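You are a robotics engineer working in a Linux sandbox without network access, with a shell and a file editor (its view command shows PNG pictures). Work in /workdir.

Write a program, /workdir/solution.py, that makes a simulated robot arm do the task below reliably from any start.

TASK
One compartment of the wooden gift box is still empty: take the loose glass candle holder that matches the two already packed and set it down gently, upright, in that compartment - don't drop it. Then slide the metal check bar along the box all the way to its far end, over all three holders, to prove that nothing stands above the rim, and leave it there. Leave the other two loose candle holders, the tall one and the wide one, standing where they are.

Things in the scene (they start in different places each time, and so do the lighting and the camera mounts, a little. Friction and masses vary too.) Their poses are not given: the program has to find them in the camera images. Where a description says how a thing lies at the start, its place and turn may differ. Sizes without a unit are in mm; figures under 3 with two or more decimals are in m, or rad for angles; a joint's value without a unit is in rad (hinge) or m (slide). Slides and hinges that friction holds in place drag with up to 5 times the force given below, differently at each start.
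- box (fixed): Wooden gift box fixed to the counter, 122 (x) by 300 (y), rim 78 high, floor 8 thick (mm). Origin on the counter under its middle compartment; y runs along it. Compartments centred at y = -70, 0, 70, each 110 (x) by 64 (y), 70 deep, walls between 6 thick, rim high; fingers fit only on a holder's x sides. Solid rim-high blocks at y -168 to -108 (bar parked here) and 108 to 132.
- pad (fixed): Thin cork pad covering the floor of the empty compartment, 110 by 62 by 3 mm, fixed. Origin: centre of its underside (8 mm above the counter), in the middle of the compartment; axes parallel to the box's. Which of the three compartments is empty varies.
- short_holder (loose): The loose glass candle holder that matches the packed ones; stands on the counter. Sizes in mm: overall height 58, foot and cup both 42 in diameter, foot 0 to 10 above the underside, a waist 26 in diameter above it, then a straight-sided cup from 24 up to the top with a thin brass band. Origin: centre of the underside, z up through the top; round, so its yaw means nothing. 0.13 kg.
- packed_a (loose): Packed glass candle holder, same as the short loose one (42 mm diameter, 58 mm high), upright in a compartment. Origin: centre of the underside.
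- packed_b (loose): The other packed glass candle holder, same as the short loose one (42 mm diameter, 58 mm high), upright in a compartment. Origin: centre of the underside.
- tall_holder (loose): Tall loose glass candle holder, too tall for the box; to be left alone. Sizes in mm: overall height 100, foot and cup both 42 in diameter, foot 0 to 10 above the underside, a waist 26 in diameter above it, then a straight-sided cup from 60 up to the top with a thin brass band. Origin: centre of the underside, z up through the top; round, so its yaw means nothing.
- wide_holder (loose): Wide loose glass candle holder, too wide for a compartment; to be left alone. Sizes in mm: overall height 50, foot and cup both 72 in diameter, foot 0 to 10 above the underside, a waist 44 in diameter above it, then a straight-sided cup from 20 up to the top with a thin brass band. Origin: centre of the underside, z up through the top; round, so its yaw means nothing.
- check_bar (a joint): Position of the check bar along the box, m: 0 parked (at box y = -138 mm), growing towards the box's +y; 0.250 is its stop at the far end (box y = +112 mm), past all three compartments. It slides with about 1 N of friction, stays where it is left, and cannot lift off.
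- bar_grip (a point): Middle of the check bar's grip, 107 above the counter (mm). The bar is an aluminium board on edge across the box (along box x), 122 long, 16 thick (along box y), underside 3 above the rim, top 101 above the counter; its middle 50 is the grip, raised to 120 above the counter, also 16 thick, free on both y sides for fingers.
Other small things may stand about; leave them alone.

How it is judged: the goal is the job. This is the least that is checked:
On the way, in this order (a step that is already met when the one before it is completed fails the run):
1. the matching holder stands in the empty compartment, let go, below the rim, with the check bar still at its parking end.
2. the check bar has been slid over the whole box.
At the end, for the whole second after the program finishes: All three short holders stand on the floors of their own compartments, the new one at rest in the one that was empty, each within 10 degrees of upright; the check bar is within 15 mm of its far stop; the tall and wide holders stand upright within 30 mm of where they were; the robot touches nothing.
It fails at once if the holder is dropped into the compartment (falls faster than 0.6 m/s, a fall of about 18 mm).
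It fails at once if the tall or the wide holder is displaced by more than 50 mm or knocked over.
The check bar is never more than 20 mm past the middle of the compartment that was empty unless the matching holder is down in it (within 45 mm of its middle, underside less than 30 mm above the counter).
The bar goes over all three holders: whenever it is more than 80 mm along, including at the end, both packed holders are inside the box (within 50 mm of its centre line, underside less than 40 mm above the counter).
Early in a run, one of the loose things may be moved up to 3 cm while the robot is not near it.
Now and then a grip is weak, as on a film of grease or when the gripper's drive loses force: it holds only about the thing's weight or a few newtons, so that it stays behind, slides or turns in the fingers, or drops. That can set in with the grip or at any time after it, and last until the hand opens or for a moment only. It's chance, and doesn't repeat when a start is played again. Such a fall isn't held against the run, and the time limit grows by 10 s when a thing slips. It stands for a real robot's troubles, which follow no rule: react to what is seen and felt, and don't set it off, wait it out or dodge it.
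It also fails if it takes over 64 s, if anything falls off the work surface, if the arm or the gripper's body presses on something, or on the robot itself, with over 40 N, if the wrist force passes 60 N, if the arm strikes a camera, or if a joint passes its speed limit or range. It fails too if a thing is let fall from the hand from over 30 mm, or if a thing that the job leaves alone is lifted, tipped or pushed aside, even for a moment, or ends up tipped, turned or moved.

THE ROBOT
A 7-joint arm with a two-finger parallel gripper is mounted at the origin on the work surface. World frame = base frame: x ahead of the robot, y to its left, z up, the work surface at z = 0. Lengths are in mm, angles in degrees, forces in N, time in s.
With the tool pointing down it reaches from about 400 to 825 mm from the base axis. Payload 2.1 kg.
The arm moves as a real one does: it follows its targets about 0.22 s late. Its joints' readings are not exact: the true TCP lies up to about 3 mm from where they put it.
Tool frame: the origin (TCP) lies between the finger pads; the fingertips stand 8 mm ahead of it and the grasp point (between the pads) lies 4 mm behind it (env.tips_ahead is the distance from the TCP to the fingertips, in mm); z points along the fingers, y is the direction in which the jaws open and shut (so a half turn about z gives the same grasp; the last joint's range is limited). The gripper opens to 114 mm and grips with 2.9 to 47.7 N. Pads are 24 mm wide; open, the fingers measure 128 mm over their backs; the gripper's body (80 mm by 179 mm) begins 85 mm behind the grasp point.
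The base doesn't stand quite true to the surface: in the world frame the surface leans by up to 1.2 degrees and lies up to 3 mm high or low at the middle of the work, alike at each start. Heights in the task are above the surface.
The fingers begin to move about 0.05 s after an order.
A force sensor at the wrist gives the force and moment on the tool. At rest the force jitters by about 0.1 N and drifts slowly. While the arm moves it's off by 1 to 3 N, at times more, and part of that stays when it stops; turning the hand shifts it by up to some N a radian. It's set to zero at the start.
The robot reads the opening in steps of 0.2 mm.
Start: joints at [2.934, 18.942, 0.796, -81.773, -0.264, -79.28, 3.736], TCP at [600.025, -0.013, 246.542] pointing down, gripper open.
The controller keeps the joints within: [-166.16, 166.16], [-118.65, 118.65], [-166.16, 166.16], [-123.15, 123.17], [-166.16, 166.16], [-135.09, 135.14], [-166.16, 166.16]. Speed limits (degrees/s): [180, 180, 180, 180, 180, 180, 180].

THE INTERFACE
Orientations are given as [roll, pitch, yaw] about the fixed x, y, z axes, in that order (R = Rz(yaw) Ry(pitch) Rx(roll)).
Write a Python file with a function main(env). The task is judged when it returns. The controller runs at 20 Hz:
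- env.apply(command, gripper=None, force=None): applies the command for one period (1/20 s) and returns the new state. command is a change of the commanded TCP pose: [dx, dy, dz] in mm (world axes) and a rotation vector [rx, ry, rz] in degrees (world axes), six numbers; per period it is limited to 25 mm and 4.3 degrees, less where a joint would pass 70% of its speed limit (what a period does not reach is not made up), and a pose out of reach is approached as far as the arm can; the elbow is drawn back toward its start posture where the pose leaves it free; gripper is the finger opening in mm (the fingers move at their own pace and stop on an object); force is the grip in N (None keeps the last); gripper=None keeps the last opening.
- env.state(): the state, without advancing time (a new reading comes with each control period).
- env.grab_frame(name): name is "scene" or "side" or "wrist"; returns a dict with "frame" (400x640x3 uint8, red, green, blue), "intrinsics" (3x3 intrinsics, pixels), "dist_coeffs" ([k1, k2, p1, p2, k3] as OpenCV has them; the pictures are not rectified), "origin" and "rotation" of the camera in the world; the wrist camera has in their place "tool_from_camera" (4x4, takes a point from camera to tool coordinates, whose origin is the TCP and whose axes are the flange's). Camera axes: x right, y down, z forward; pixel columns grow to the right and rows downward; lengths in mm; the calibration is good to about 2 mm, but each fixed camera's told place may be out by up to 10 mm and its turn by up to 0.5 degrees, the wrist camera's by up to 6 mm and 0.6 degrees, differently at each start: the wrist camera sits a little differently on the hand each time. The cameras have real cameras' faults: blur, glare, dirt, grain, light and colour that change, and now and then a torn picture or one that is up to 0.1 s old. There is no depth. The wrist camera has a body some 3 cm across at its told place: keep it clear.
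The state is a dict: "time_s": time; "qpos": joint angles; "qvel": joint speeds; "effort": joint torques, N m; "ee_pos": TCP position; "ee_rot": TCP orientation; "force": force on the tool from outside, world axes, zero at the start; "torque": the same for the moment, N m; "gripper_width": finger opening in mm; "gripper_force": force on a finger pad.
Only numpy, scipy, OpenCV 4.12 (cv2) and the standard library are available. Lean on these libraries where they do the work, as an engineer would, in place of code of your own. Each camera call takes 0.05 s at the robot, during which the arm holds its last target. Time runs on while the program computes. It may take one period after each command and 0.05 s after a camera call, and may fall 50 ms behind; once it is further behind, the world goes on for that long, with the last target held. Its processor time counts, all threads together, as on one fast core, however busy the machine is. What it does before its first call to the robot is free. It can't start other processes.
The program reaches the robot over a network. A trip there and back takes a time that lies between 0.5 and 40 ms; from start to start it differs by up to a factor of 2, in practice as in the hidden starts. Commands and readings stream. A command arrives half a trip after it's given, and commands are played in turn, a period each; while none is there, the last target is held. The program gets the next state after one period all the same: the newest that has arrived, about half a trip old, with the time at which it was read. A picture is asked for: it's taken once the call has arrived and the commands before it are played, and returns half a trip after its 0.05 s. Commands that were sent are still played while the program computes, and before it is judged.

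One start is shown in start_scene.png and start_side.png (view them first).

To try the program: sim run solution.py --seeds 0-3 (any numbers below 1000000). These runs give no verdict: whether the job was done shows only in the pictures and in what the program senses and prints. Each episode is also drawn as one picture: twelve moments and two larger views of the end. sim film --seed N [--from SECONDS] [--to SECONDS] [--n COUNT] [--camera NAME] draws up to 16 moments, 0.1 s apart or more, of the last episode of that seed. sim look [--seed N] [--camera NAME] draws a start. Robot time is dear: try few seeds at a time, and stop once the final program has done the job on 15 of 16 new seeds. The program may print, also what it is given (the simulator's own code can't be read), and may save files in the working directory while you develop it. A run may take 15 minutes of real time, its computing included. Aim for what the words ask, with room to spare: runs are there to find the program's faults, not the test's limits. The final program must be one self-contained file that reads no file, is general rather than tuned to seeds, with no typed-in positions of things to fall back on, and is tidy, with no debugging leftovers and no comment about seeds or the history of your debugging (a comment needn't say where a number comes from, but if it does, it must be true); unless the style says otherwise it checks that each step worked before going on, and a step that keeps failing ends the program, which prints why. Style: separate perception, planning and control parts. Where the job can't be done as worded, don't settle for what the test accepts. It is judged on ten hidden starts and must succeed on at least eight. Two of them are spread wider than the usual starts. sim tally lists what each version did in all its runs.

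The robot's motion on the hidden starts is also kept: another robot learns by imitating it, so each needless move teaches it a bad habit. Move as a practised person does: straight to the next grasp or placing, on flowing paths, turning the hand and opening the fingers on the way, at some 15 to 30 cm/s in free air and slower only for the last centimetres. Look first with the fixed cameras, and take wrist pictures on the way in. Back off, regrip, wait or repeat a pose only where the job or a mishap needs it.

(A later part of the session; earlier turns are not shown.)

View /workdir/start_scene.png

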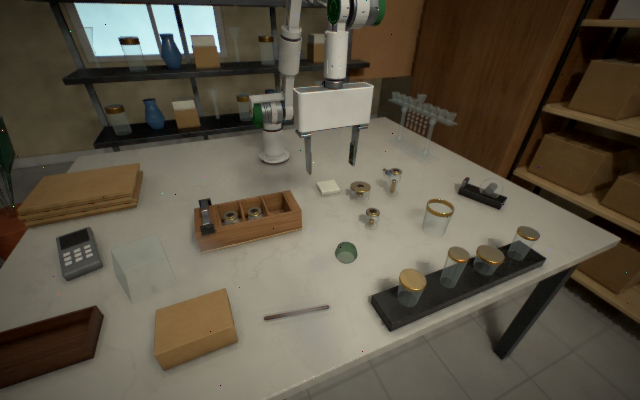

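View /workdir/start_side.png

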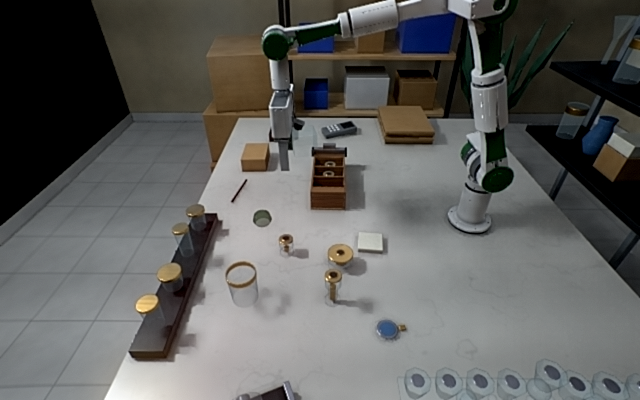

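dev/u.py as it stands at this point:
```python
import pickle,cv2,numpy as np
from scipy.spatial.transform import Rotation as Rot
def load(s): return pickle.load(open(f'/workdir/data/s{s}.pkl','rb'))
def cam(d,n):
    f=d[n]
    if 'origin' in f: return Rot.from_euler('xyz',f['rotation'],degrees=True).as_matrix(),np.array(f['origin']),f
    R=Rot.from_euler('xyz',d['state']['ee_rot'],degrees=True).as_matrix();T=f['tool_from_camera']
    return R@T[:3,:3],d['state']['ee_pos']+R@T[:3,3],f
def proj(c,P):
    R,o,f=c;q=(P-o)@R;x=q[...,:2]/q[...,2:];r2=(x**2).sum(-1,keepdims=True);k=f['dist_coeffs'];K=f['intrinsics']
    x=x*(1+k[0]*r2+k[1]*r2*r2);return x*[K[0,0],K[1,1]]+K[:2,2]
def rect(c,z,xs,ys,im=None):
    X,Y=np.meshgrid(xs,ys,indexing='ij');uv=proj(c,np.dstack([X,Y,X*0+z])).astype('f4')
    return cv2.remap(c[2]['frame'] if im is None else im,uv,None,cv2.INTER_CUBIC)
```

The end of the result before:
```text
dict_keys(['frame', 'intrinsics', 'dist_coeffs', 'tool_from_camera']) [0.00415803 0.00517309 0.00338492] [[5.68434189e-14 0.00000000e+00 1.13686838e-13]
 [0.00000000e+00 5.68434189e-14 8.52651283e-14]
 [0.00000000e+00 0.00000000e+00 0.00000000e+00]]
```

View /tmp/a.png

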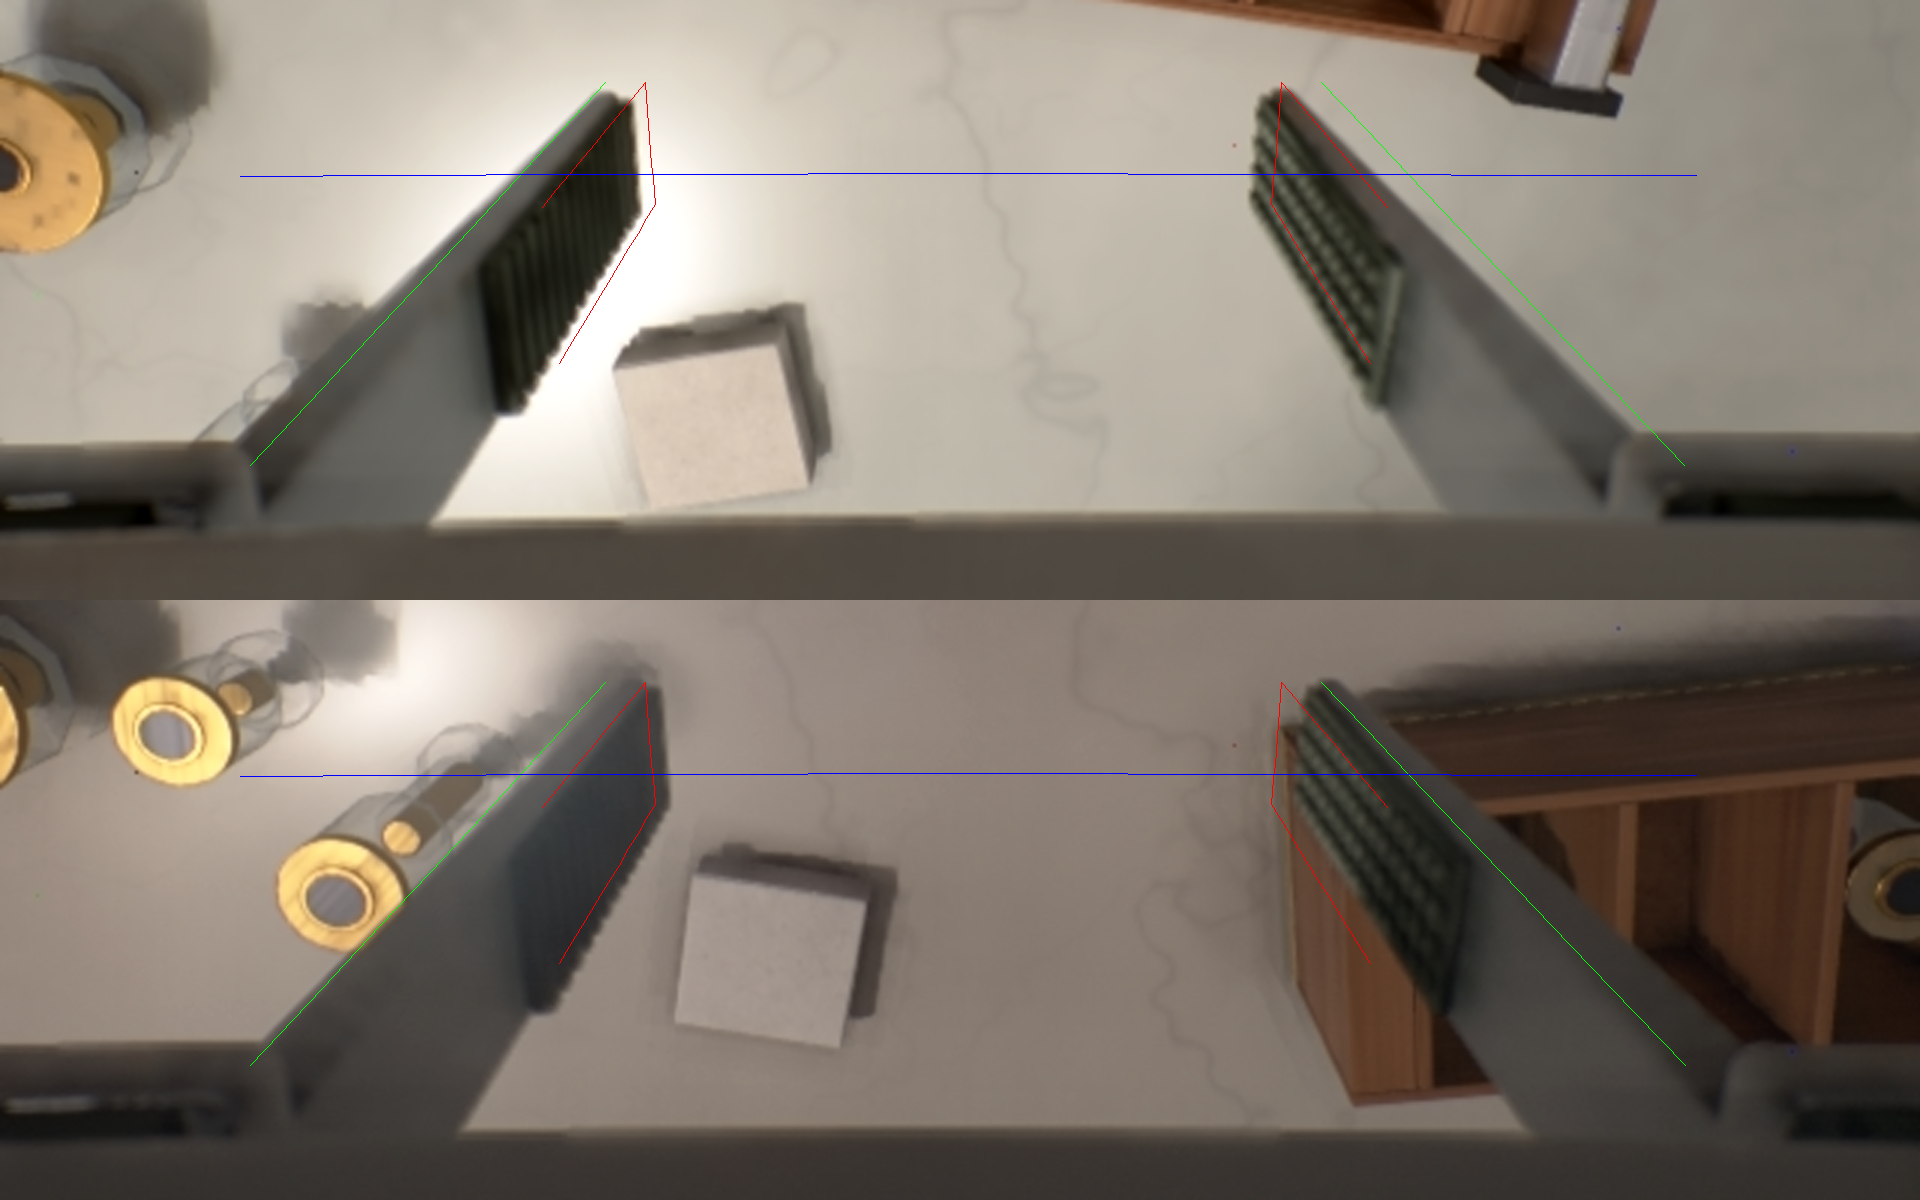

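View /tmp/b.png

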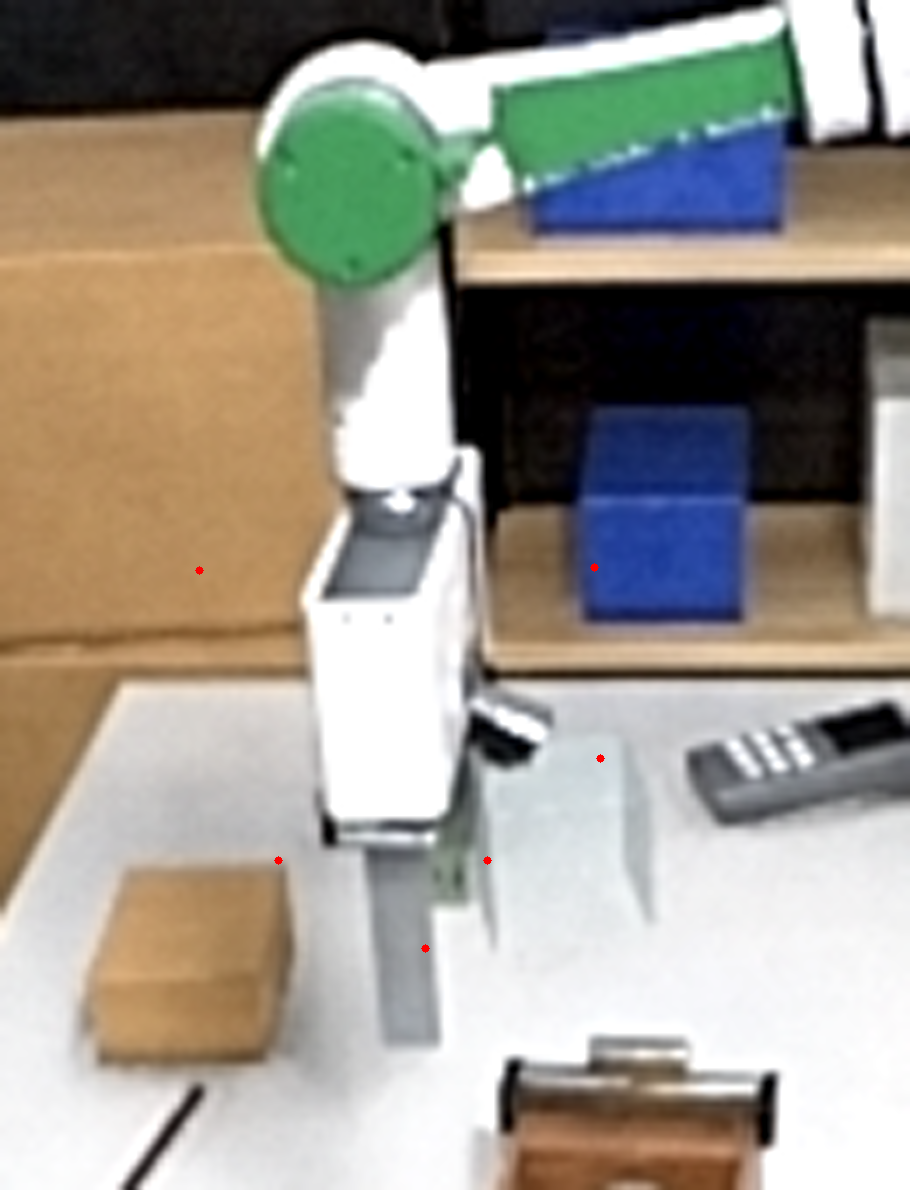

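```bash
cd /workdir/dev; cat > per.py <<'E'
import itertools
from dataclasses import dataclass, replace

import cv2
import numpy as np
from scipy import ndimage, optimize
from scipy.spatial.transform import Rotation

cv2.setNumThreads(1)

BOX_HALF_WIDTH, BOX_NEAR_END, BOX_FAR_END, RIM = 61.0, -168.0, 132.0, 78.0
COMPARTMENTS = (-70.0, 0.0, 70.0)
COMPARTMENT_HALF = (55.0, 32.0)
BOX_FLOOR, PAD_TOP = 8.0, 11.0
BAR_PARKED, BAR_STOP, BAR_HALF_THICKNESS = -138.0, 112.0, 8.0
PAD_HALF_WIDTH, FINGER_THICKNESS, TIPS_AHEAD = 12.0, 7.0, 8.0
SOCKET_RADIUS = 9.5
BODY_EDGE=(21.0,-89.0)

@dataclass(frozen=True)
class Kind:
    name: str
    radius: float
    height: float

SHORT, TALL, WIDE = Kind("short", 21.0, 58.0), Kind("tall", 21.0, 100.0), Kind("wide", 36.0, 50.0)
WORK_AREA = ((250.0, -500.0), (900.0, 550.0))


def pose_matrix(position, rotation):
    matrix = np.eye(4)
    matrix[:3, :3], matrix[:3, 3] = rotation.as_matrix(), position
    return matrix

def from_rpy(angles):
    return Rotation.from_euler("xyz", angles, degrees=True)

def transform(matrix, points):
    return np.asarray(points, float) @ matrix[:3, :3].T + matrix[:3, 3]

def box_frame(pose):
    return pose_matrix(pose[:3], from_rpy([0, 0, pose[3]]))


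class View:
    def __init__(self, shot, pose):
        self.intrinsics = np.asarray(shot["intrinsics"], float)
        self.pose = pose
        image = cv2.undistort(shot["frame"], self.intrinsics, np.asarray(shot["dist_coeffs"], float))
        self.image = image
        levels = np.log(cv2.GaussianBlur(image.astype(np.float32), (0, 0), 0.7) + 8.0)
        self.red, self.green, blue = cv2.split(levels)
        self.warmth = self.red - blue

    def project(self, points):
        rays = transform(np.linalg.inv(self.pose), points) @ self.intrinsics.T
        return rays[..., :2] / np.maximum(rays[..., 2:], 1.0)

    def sample(self, channel, pixels):
        return cv2.remap(channel, pixels.astype(np.float32), None, cv2.INTER_LINEAR, borderValue=np.nan)

    def plan(self, channel, height, low, high, step):
        """Top view of the plane z = height; rows run along x, columns along y."""
        cells = np.array([[0, step, low[0]], [step, 0, low[1]], [0, 0, height], [0, 0, 1.0]])
        homography = self.intrinsics @ np.linalg.inv(self.pose)[:3] @ cells
        rows, columns = ((np.array(high) - low) / step).astype(int) + 1
        return cv2.warpPerspective(channel, homography, (columns, rows), flags=cv2.INTER_LINEAR | cv2.WARP_INVERSE_MAP, borderMode=cv2.BORDER_REPLICATE)


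@dataclass
class Edges:
    """Points on a model's edges, with directions along them and towards the brighter side."""
    points: np.ndarray
    along: np.ndarray
    up: np.ndarray
    channel: str

def line(start, end, up, channel, spacing=5.0):
    start, end = np.array(start, float), np.array(end, float)
    length = np.linalg.norm(end - start)
    points = np.linspace(start, end, max(int(length / spacing), 2))
    return Edges(points, np.tile((end - start) / length, (len(points), 1)), np.tile(np.array(up, float), (len(points), 1)), channel)

def circle(radius, inward, channel, count=32):
    angles = np.linspace(0, 2 * np.pi, count, endpoint=False)
    radial = np.stack([np.cos(angles), np.sin(angles), np.zeros(count)], 1)
    return Edges(radius * radial, np.cross([0, 0, 1], radial), -radial if inward else radial, channel)


def fit_edges(view, edges, place, guess, spread, search, reach, hidden=None):
    """place(parameters) -> 4x4 model frame. returns parameters, per-edge support"""
    points, along, up = (np.vstack([getattr(e, part) for e in edges]) for part in ("points", "along", "up"))
    channels = np.concatenate([[e.channel] * len(e.points) for e in edges])
    guess, spread = np.array(guess, float), np.array(spread, float)

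    def measure(parameters, reach):
        frame = place(parameters)
        pixels = view.project(transform(frame, points))
        tangent = view.project(transform(frame, points + along)) - pixels
        normal = tangent[:, ::-1] * [1, -1] / np.linalg.norm(tangent, axis=1, keepdims=True)
        normal *= np.sign(np.sum(normal * (view.project(transform(frame, points + up)) - pixels), 1, keepdims=True))
        slopes = np.stack([np.sum(normal * (view.project(transform(place(parameters + d), points)) - pixels), 1) / 0.1
                           for d in 0.1 * np.eye(len(guess))], 1)
        offsets = np.arange(-reach - 1, reach + 2)
        probes = pixels[:, None] + offsets[:, None] * normal[:, None]
        profile = np.empty(probes.shape[:2], np.float32)
        for name in set(channels):
            profile[channels == name] = view.sample(getattr(view, name), probes[channels == name])
        if hidden is not None:
            profile[view.sample(hidden, probes) > 0] = np.nan
        rise = profile[:, 2:] - profile[:, :-2]
        seen = np.isfinite(rise[:, reach])
        return np.nan_to_num(rise), slopes, seen

    rise, slopes, _ = measure(guess, reach)
    votes = ndimage.maximum_filter1d(rise / (np.abs(rise) + 0.15), 3, axis=1)
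    votes[:, [0, -1]] = 0
    grid = np.stack(np.meshgrid(*search, indexing="ij"), -1).reshape(-1, len(guess))
    cells = np.clip(np.rint(grid @ slopes.T).astype(int) + reach, 0, 2 * reach)
    estimate = guess + grid[np.argmax(votes[np.arange(len(points)), cells].sum(1))]
    for reach in (4, 3, 2):
        rise, slopes, seen = measure(estimate, reach)
        peak = np.argmax(rise[:, 1:-1], 1) + 1
        before, top, after = (rise[np.arange(len(rise)), peak + k] for k in (-1, 0, 1))
        found = (top > 0.04) & (top >= before) & (top >= after)
        shift = peak - reach + 0.5 * (after - before) / np.maximum(2 * top - before - after, 1e-6)
        weight = found * np.sqrt(np.abs(top) / (np.abs(top) + 0.15))
        change = np.zeros(len(guess))
        for _ in range(4):
            robust = weight / np.sqrt(1 + ((shift - slopes @ change) / 0.8) ** 2)
            system = np.vstack([slopes * robust[:, None], np.diag(2 / spread)])
            change = np.linalg.lstsq(system, np.r_[shift * robust, 2 * (guess - estimate) / spread], rcond=None)[0]
        estimate = estimate + change
    good = found & (np.abs(shift - slopes @ change) < 1.2)
    fit_edges.dbg=(view.project(transform(place(estimate), points)),good,seen,(shift-slopes@change))
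    information = slopes[good].T @ slopes[good] / 4 + np.diag(spread ** -2.0)
    return estimate, good.sum() / max(seen.sum(), 1), np.sqrt(np.diag(np.linalg.inv(information)))


def span(limit, step):
    return np.arange(-limit, limit + step / 2, step)


def calibrate_mount(shot, opening):
    told = np.asarray(shot["tool_from_camera"], float)
    view = View(shot, np.eye(4))
    inner, outer, half = opening / 2, opening / 2 + FINGER_THICKNESS, PAD_HALF_WIDTH
    edges = [line([BODY_EDGE[0], -30, BODY_EDGE[1]], [BODY_EDGE[0], 30, BODY_EDGE[1]], [1, 0, 0], "red", 2.5)]
    for side in (-1, 1):
        edges += [line([-9, side * inner, TIPS_AHEAD], [9, side * inner, TIPS_AHEAD], [0, -side, 0], "red", 1.5),
                  line([-half, side * inner, 4], [-half, side * inner, -42], [-1, 0, 0], "red", 2.5),
                  line([half, side * outer, 2], [half, side * outer, -75], [1, 0, 0], "red", 2.5)]
    def mount(error):
        return pose_matrix(told[:3, 3] + error[:3], Rotation.from_rotvec(error[3:], degrees=True) * Rotation.from_matrix(told[:3, :3]))
    error, support, sd = fit_edges(view, edges, lambda e: np.linalg.inv(mount(e)), np.zeros(6), [4, 4, 4, .3, .3, .3], [span(7, .7)] * 3 + [[0]] * 3, 45)
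    calibrate_mount.dbg=error,support,sd
    return mount(error) if support > 0.4 else told
E
cat > t1.py <<'E'
from u import *
from per import *
np.set_printoptions(precision=2,suppress=True,linewidth=200)
E=[];ims=[];Rs=[]
for s in range(24):
    d=load(s);calibrate_mount(d['wrist2'],113.6);e2=calibrate_mount.dbg[0];calibrate_mount(d['wrist'],113.6);print(s,*calibrate_mount.dbg,e2-calibrate_mount.dbg[0]);E.append(calibrate_mount.dbg[0])
    im=View(d['wrist'],np.eye(4)).image.copy();p,g,_,r=fit_edges.dbg;Rs.append(r)
    for q,k in zip(p,g):cv2.circle(im,tuple(np.rint(q).astype(int).tolist()),1,(0,255,0) if k else (255,0,0),-1)
    ims.append(im[200:])
print(np.mean(E,0),np.std(E,0));print(np.median(Rs,0))
cv2.imwrite('/tmp/a.png',np.vstack([np.hstack(ims[i:i+3]) for i in range(0,24,3)])[...,::-1])
E
python t1.py
```

View /tmp/a.png

```text
0 [ 0.41 -3.36  3.64  0.03  0.01  0.05] 0.3958333333333333 [0.6  0.87 0.58 0.23 0.26 0.27] [-0.02 -0.01 -0.51  0.01  0.   -0.01]
1 [-0.07  2.12  3.87 -0.14  0.05  0.08] 0.4930555555555556 [0.64 0.88 0.99 0.22 0.26 0.25] [ 0.    0.   -0.05 -0.   -0.    0.  ]
2 [ 2.29 -1.6   0.55  0.09  0.06  0.  ] 0.4930555555555556 [0.63 0.92 0.52 0.22 0.25 0.25] [ 0.07  0.03  0.1   0.01 -0.01 -0.01]
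3 [-2.19 -0.94 -3.56 -0.1  -0.04  0.1 ] 0.4305555555555556 [0.68 0.92 1.52 0.25 0.27 0.29] [ 0.01 -0.01 -0.02 -0.   -0.   -0.  ]
4 [ 1.31  1.57  7.4  -0.09 -0.01  0.05] 0.4097222222222222 [0.65 0.97 0.35 0.24 0.25 0.23] [-0.03  0.05  0.04 -0.01  0.01  0.01]
5 [-6.32 -2.2  -0.61  0.06 -0.1   0.05] 0.4722222222222222 [0.54 0.89 0.48 0.21 0.24 0.24] [-0.06 -0.04  0.02 -0.02 -0.    0.03]
6 [-2.31 -3.35  4.06  0.05 -0.03  0.03] 0.3958333333333333 [0.64 0.9  0.54 0.24 0.26 0.26] [ 4.98  4.12 -8.17 -0.02  0.08 -0.04]
7 [ 3.97  3.6  -5.97  0.02  0.01 -0.12] 0.4652777777777778 [0.77 0.97 1.   0.23 0.28 0.26] [-0.04  0.    0.    0.   -0.01  0.01]
8 [-1.12  1.09  2.6   0.08  0.02 -0.07] 0.4722222222222222 [0.61 0.87 0.75 0.2  0.26 0.24] [ 0.01  0.02  0.    0.   -0.01 -0.  ]
9 [-2.64 -3.66  3.58 -0.01 -0.01  0.18] 0.4930555555555556 [0.68 0.91 0.86 0.23 0.27 0.24] [ 0.14  0.05 -0.07  0.01 -0.01 -0.01]
10 [ 0.78  2.45 -0.54 -0.22 -0.02  0.14] 0.4930555555555556 [0.62 0.87 0.79 0.2  0.26 0.25] [-0.01 -0.01  0.01 -0.   -0.    0.  ]
11 [ 2.15 -2.38 -1.59  0.13 -0.01  0.06] 0.4444444444444444 [0.63 0.88 1.09 0.21 0.26 0.25] [ 0.04 -0.04  0.04 -0.01  0.   -0.  ]
12 [-4.21 -0.42  5.42 -0.08 -0.    0.09] 0.5347222222222222 [0.55 0.87 0.54 0.21 0.24 0.24] [ 0.01  0.03 -0.03  0.01  0.   -0.  ]
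13 [-1.98 -3.77  4.24  0.09  0.01  0.05] 0.5625 [0.6  0.88 0.74 0.21 0.25 0.24] [-0.01 -0.01  0.   -0.    0.   -0.  ]
14 [ 0.4  -2.34  1.79 -0.04  0.07  0.09] 0.5763888888888888 [0.66 0.9  0.79 0.21 0.27 0.24] [-0.02 -0.01 -0.02 -0.01 -0.    0.01]
15 [-3.1   3.89  5.99 -0.14 -0.    0.02] 0.4722222222222222 [0.6  0.89 0.58 0.22 0.25 0.24] [ 0.03 -0.01 -0.06 -0.02 -0.01  0.02]
16 [ 1.14 -0.03  4.61  0.03  0.06 -0.02] 0.5486111111111112 [0.67 0.9  0.75 0.21 0.27 0.24] [ 0.    0.   -0.02  0.   -0.    0.  ]
17 [-5.51  0.12  5.44  0.02 -0.04  0.03] 0.3888888888888889 [0.64 0.89 0.92 0.22 0.27 0.25] [ 0.06  0.03 -0.24 -0.01  0.02 -0.  ]
18 [ 0.74 -2.01  5.58 -0.07  0.08  0.1 ] 0.4513888888888889 [0.66 0.9  1.08 0.23 0.27 0.26] [ 0.04  0.03 -0.14 -0.   -0.    0.  ]
19 [-1.27  1.88  1.69 -0.1   0.01  0.07] 0.4930555555555556 [0.64 0.94 0.57 0.23 0.25 0.24] [ 0.31  0.23 -0.07  0.07  0.   -0.07]
20 [-3.38 -1.49  0.66  0.09  0.04 -0.04] 0.3958333333333333 [0.64 0.92 0.58 0.25 0.26 0.27] [-0.01 -0.02  0.01 -0.   -0.   -0.  ]
21 [-3.48 -0.98  2.86  0.08 -0.02 -0.03] 0.5625 [0.61 0.91 0.56 0.22 0.25 0.24] [ 0.03 -0.    0.1   0.   -0.01 -0.  ]
22 [-0.84 -2.44  2.87  0.03 -0.02  0.03] 0.4305555555555556 [0.65 0.94 0.55 0.23 0.26 0.25] [-0.19 -0.13  0.3  -0.01 -0.    0.01]
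23 [-0.85 -1.9   5.91 -0.06  0.07  0.13] 0.5138888888888888 [0.63 0.88 0.73 0.21 0.26 0.24] [ 0.01  0.   -0.05 -0.    0.    0.  ]
[-1.09 -0.67  2.52 -0.01  0.01  0.04] [2.49 2.25 3.17 0.09 0.04 0.07]
[   -0.61     0.53    -0.2      0.17    -0.18     0.74    -0.13    -0.78    -0.47    -0.24     0.71    -0.98    -0.38    -0.99    -1.2     -0.32     0.16    -0.01     0.51    -1.01    -0.45    -0.56
    -0.59    -0.89    -0.27    -0.42    -0.34    -0.32    -0.3     -0.21    -0.25    -0.29    -0.24    -0.18    -0.07    -0.09    -0.07     0.05     0.      -0.09     0.12    -0.02    -0.05     0.09
    -0.02     0.11     0.17    -0.16     0.14     0.05    -0.1      0.16    -0.01     0.04    -3.06    -2.36    -2.34    -2.      -1.71    -1.42    -1.24    -1.22    -1.14    -0.74    -0.55    -0.57
    -0.53    -0.25     0.33     0.39     0.65     0.65     1.08     1.45     1.8      2.04     2.47     2.81     3.76  8752.28 27583.56 29528.81 46798.78 41954.54     0.45    -0.64     0.06     0.38
    -0.25    -0.26     0.31     0.02    -0.35     0.29     0.07    -0.      -0.41    -0.26    -0.17    -0.13    -0.12    -0.05    -0.12    -0.03    -0.2     -0.32    -0.32    -0.18    -0.46    -0.53
    -0.17    -0.07     0.22     0.       0.11     0.5      0.11     0.05    -0.56    -1.33    -0.8      0.67    -0.52     0.47     0.16     1.31    -0.24     0.02    -0.       0.83    -0.88    -0.77
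    -0.33    -0.22    -0.61    -0.16    -0.35    -0.14     0.06     0.09     0.19     0.38     0.71     1.06]
```

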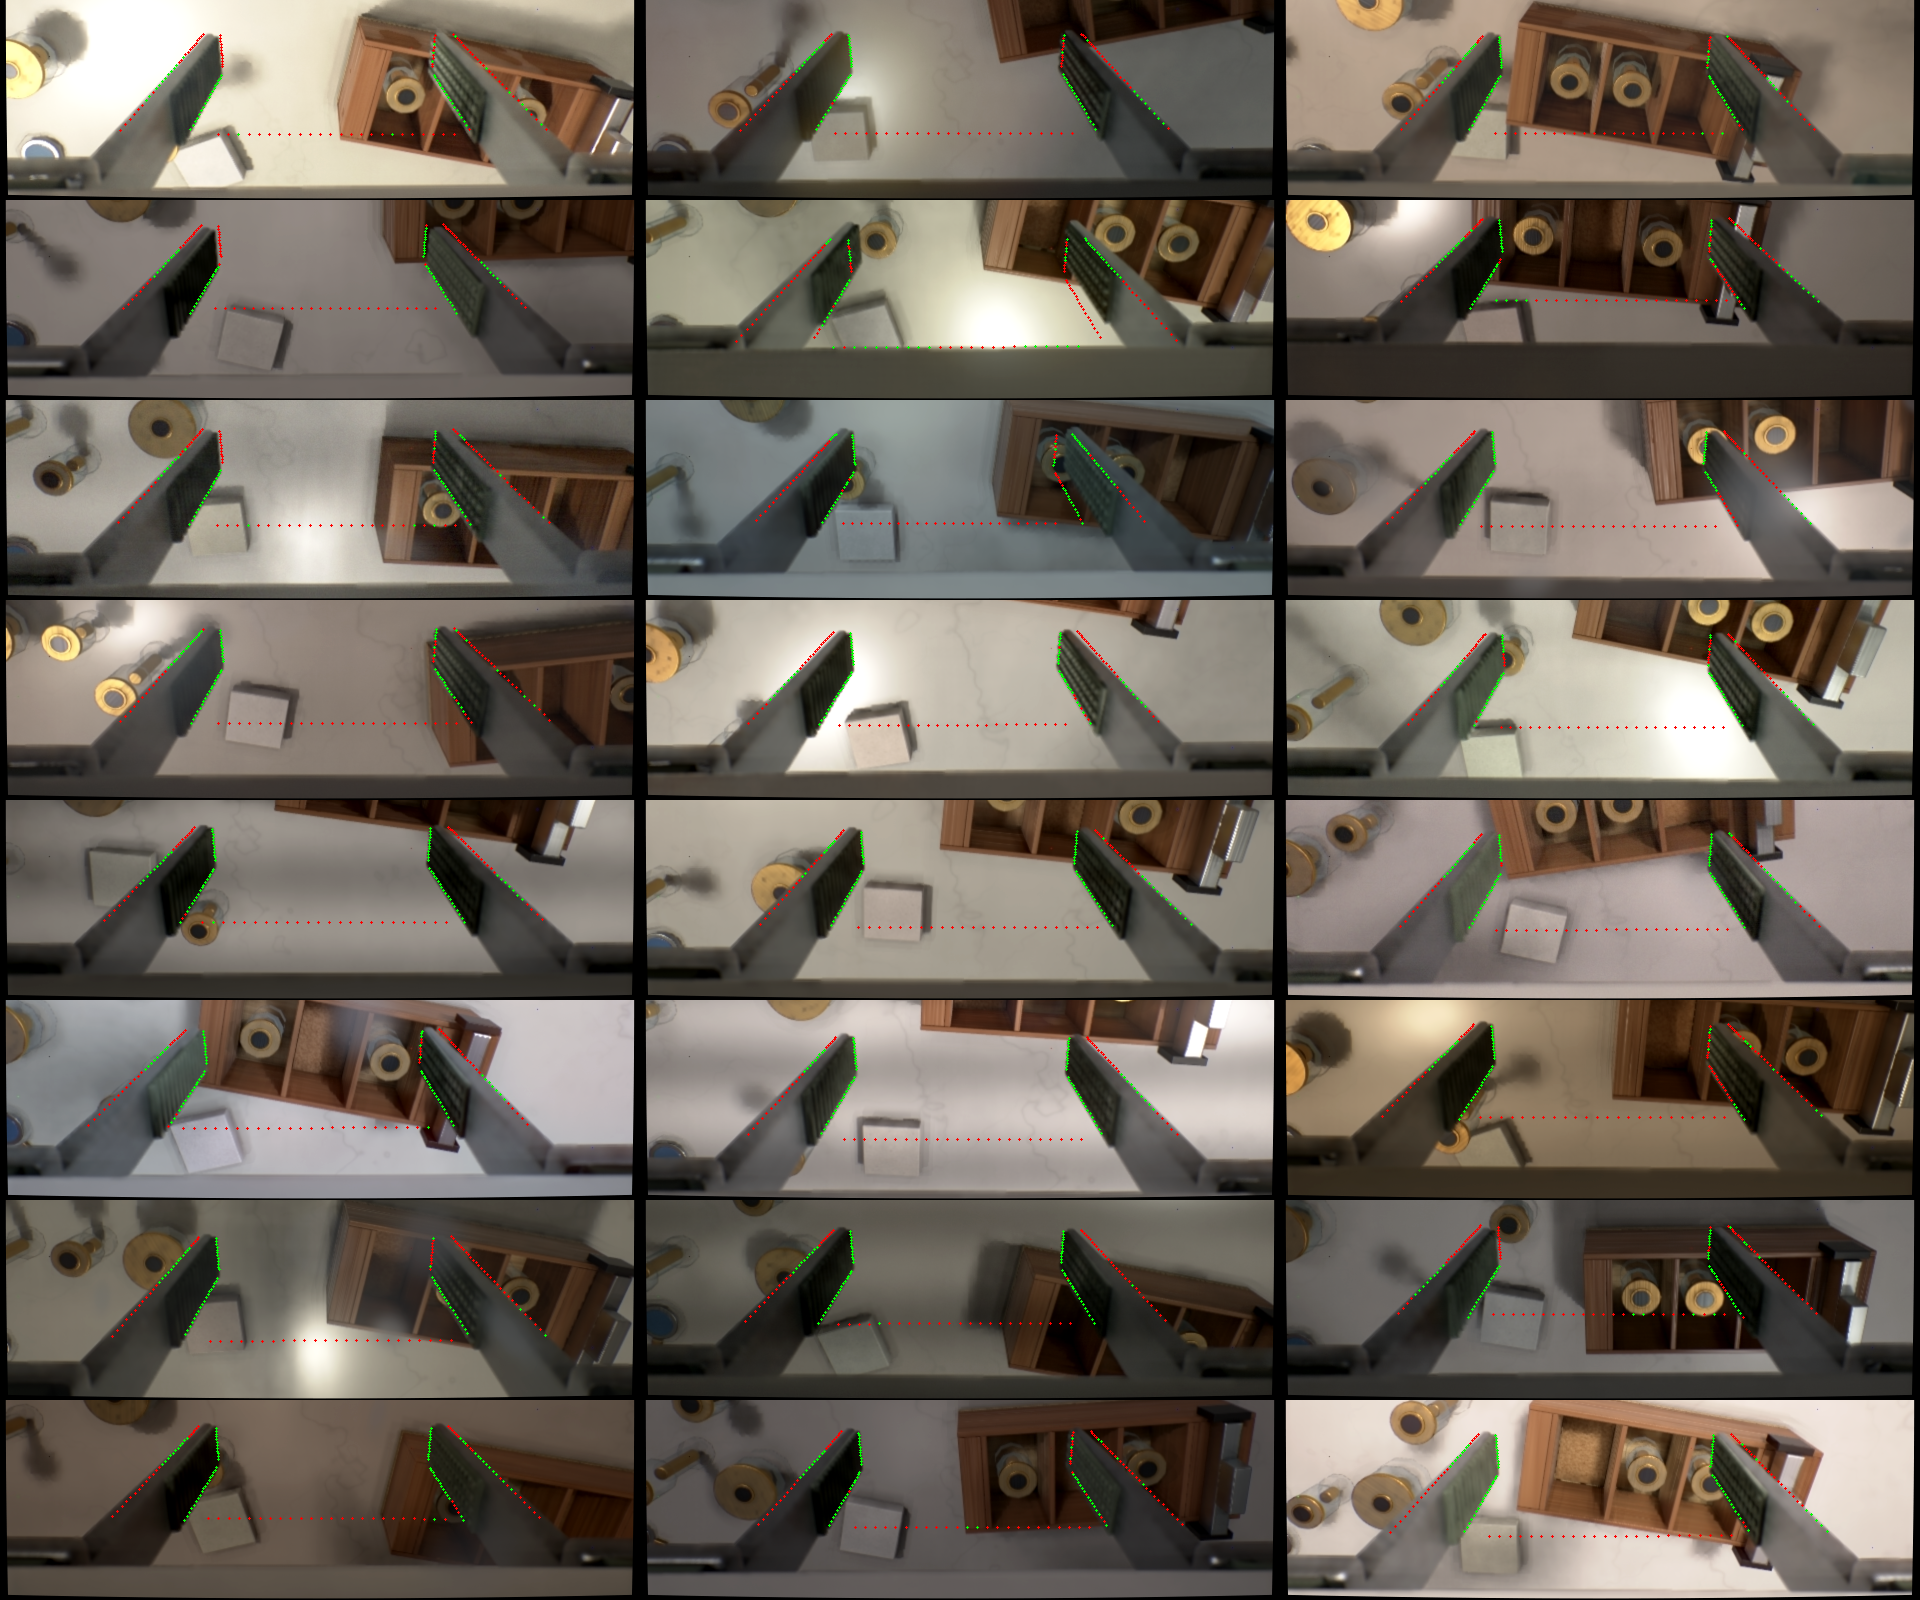

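```bash
cd /workdir/dev; cat > t2.py <<'E'
from u import *
from per import *
from scipy.optimize import least_squares
np.set_printoptions(precision=2,suppress=True,linewidth=200)
D=[load(s) for s in range(24)];V=[View(d['wrist'],np.eye(4)) for d in D];told=D[0]['wrist']['tool_from_camera']
def mount(error): return pose_matrix(told[:3, 3] + error[:3], Rotation.from_rotvec(error[3:], degrees=True) * Rotation.from_matrix(told[:3, :3]))
def model(g):
    bx,bz,t0,t1,pin,hf,cx,cz=g;inner=56.8+pin
    e=[line([bx,-25,bz],[bx,25,bz],[1,0,0],'red',2.5)]
    for s in(-1,1):
        e+=[line([-8,s*inner,8],[8,s*inner,8],[0,-s,0],'red',1.5),line([-hf,s*inner,4],[-hf,s*inner,-42],[-1,0,0],'red',2.5)]
        l=line([12,s*60,2],[12,s*60,-75],[1,0,0],'red',2.5);l.points[:,1]=s*(56.8+np.linspace(t0,t1,len(l.points)));e.append(l)
    return e
g=np.array([28,-115,4,8.5,0,12,0,0.])
for it in range(5):
    obs=[];E=[];S=[]
    for v in V:
        ed=model(g)
        e,sup,sd=fit_edges(v,ed,lambda e:np.linalg.inv(mount(e)),np.zeros(6),[4,4,4,.3,.3,.3],[span(7,.7)]*3+[[0]]*3,60)
        E.append(e);S.append(sup)
        P,A,U=(np.vstack([getattr(x,k) for x in ed]) for k in('points','along','up'));F=np.linalg.inv(mount(e))
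        p=v.project(transform(F,P));t=v.project(transform(F,P+A))-p;n=t[:,::-1]*[1,-1]/np.linalg.norm(t,axis=1,keepdims=True);n*=np.sign((n*(v.project(transform(F,P+U))-p)).sum(1,keepdims=True))
        o=np.arange(-8,8.1,.25);pr=v.sample(v.red,p[:,None]+(o[:,None]+1)*n[:,None])-v.sample(v.red,p[:,None]+(o[:,None]-1)*n[:,None]);pr=np.nan_to_num(pr)
        obs.append((p+o[pr.argmax(1)][:,None]*n,n,pr.max(1)>.1))
    def res(x):
        P=np.vstack([l.points for l in model(x[:8])]);Es=x[8:].reshape(-1,6)
        r=[((v.project(transform(np.linalg.inv(mount(e)),P))-q)*n).sum(1)*ok for v,e,(q,n,ok) in zip(V,Es,obs)]
        r=np.concatenate(r);r=np.sign(r)*np.sqrt(np.log1p(r*r))
        return np.r_[r,(Es/[3,3,3,.25,.25,.25]).ravel(),x[6:8],x[4]/1,(x[5]-12)/1]
    x=least_squares(res,np.r_[g,np.ravel(E)],max_nfev=12).x;g=x[:8];Es=x[8:].reshape(-1,6)
    print(g,np.array(S),Es.mean(0),Es.std(0))
print(Es,np.linalg.norm(Es[:,:3],axis=1))
E
time python t2.py
```

```text
[  53.81 -143.98    6.44   10.67    1.03   11.74    0.      0.  ] [0.71 0.71 0.6  0.85 0.68 0.75 0.67 0.37 0.7  0.68 0.88 0.61 0.9  0.64 0.71 0.72 0.91 0.71 0.68 0.57 0.55 0.5  0.62 0.6 ] [ 0.39 -0.28  0.38  0.15 -0.02  0.09] [2.26 2.33 1.82 0.2  0.29 0.12]
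[  55.5  -145.91    6.69   10.6     0.93   11.66   -0.      0.  ] [0.71 0.71 0.69 0.82 0.72 0.56 0.43 0.65 0.72 0.63 0.83 0.64 0.9  0.69 0.85 0.71 0.9  0.66 0.62 0.68 0.67 0.68 0.66 0.61] [ 0.53 -0.16  0.4   0.16 -0.    0.07] [2.39 2.19 2.02 0.2  0.24 0.1 ]
[  49.32 -141.02    6.54   10.39    1.36   12.52    0.     -0.  ] [0.67 0.74 0.7  0.81 0.72 0.69 0.66 0.72 0.8  0.67 0.81 0.5  0.93 0.69 0.87 0.7  0.88 0.67 0.62 0.68 0.67 0.71 0.69 0.64] [-0.13 -0.66  0.24  0.13 -0.02  0.08] [2.12 2.66 2.15 0.19 0.27 0.08]
[  41.15 -132.49    6.57   10.52    1.25   12.15    0.      0.  ] [0.7  0.74 0.74 0.84 0.7  0.69 0.68 0.73 0.75 0.68 0.81 0.6  0.9  0.71 0.87 0.72 0.88 0.54 0.65 0.68 0.7  0.76 0.73 0.68] [ 0.16 -0.52  0.35  0.1   0.    0.1 ] [2.56 2.28 2.53 0.21 0.25 0.08]
[  72.26 -163.51    6.39   10.3     1.16   12.27    0.      0.  ] [0.69 0.74 0.72 0.83 0.72 0.69 0.68 0.69 0.79 0.68 0.81 0.51 0.95 0.71 0.88 0.73 0.89 0.7  0.63 0.68 0.69 0.72 0.71 0.66] [ 0.1  -0.27  0.35  0.14 -0.01  0.12] [2.25 2.3  2.24 0.17 0.23 0.12]
[[ 1.89 -4.37 -1.43 -0.19  0.03 -0.06]
 [ 1.73  3.54 -1.3   0.12  0.12  0.09]
 [ 3.54 -0.71 -3.11  0.26  0.13  0.2 ]
 [-0.94 -1.14  1.38 -0.09  0.05 -0.  ]
 [-1.82 -0.3   2.28  0.21 -0.1   0.21]
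 [-4.51 -0.86  4.95  0.24 -0.2   0.26]
 [-1.67 -3.5   2.06 -0.03  0.3   0.08]
 [ 0.18  1.44  0.31  0.23 -0.15  0.12]
 [ 1.11  2.71 -0.64  0.37 -0.06  0.13]
 [-1.13 -3.39  1.59  0.15 -0.11  0.18]
 [ 3.43  2.33 -2.89 -0.11 -0.19 -0.12]
 [ 4.34 -0.41 -3.82  0.59 -0.12  0.38]
 [-2.01  0.13  2.48  0.08 -0.17  0.07]
 [-0.18 -2.57  0.64  0.31 -0.06  0.27]
 [ 2.26 -1.61 -1.77  0.14 -0.06  0.12]
 [-1.74  4.83  2.17  0.07  0.05  0.02]
 [ 1.78  1.47 -1.45  0.25  0.49  0.24]
 [-4.45  0.66  4.89  0.26 -0.13  0.16]
 [ 1.57 -2.14 -1.21 -0.05  0.4   0.03]
 [ 1.29  2.24 -0.74  0.01 -0.34  0.01]
 [-0.45 -0.86  0.93  0.05 -0.14  0.06]
 [-1.32  0.27  1.84  0.24 -0.44  0.25]
 [ 0.33 -3.    0.13 -0.05 -0.02  0.  ]
 [-0.83 -1.14  1.18  0.19  0.51  0.16]] [4.97 4.15 4.76 2.02 2.94 6.75 4.39 1.48 3.   3.91 5.05 5.8  3.2  2.65 3.29 5.58 2.73 6.65 2.92 2.69 1.35 2.28 3.02 1.84]

real	0m20.508s
user	0m58.086s
sys	0m0.457s
```

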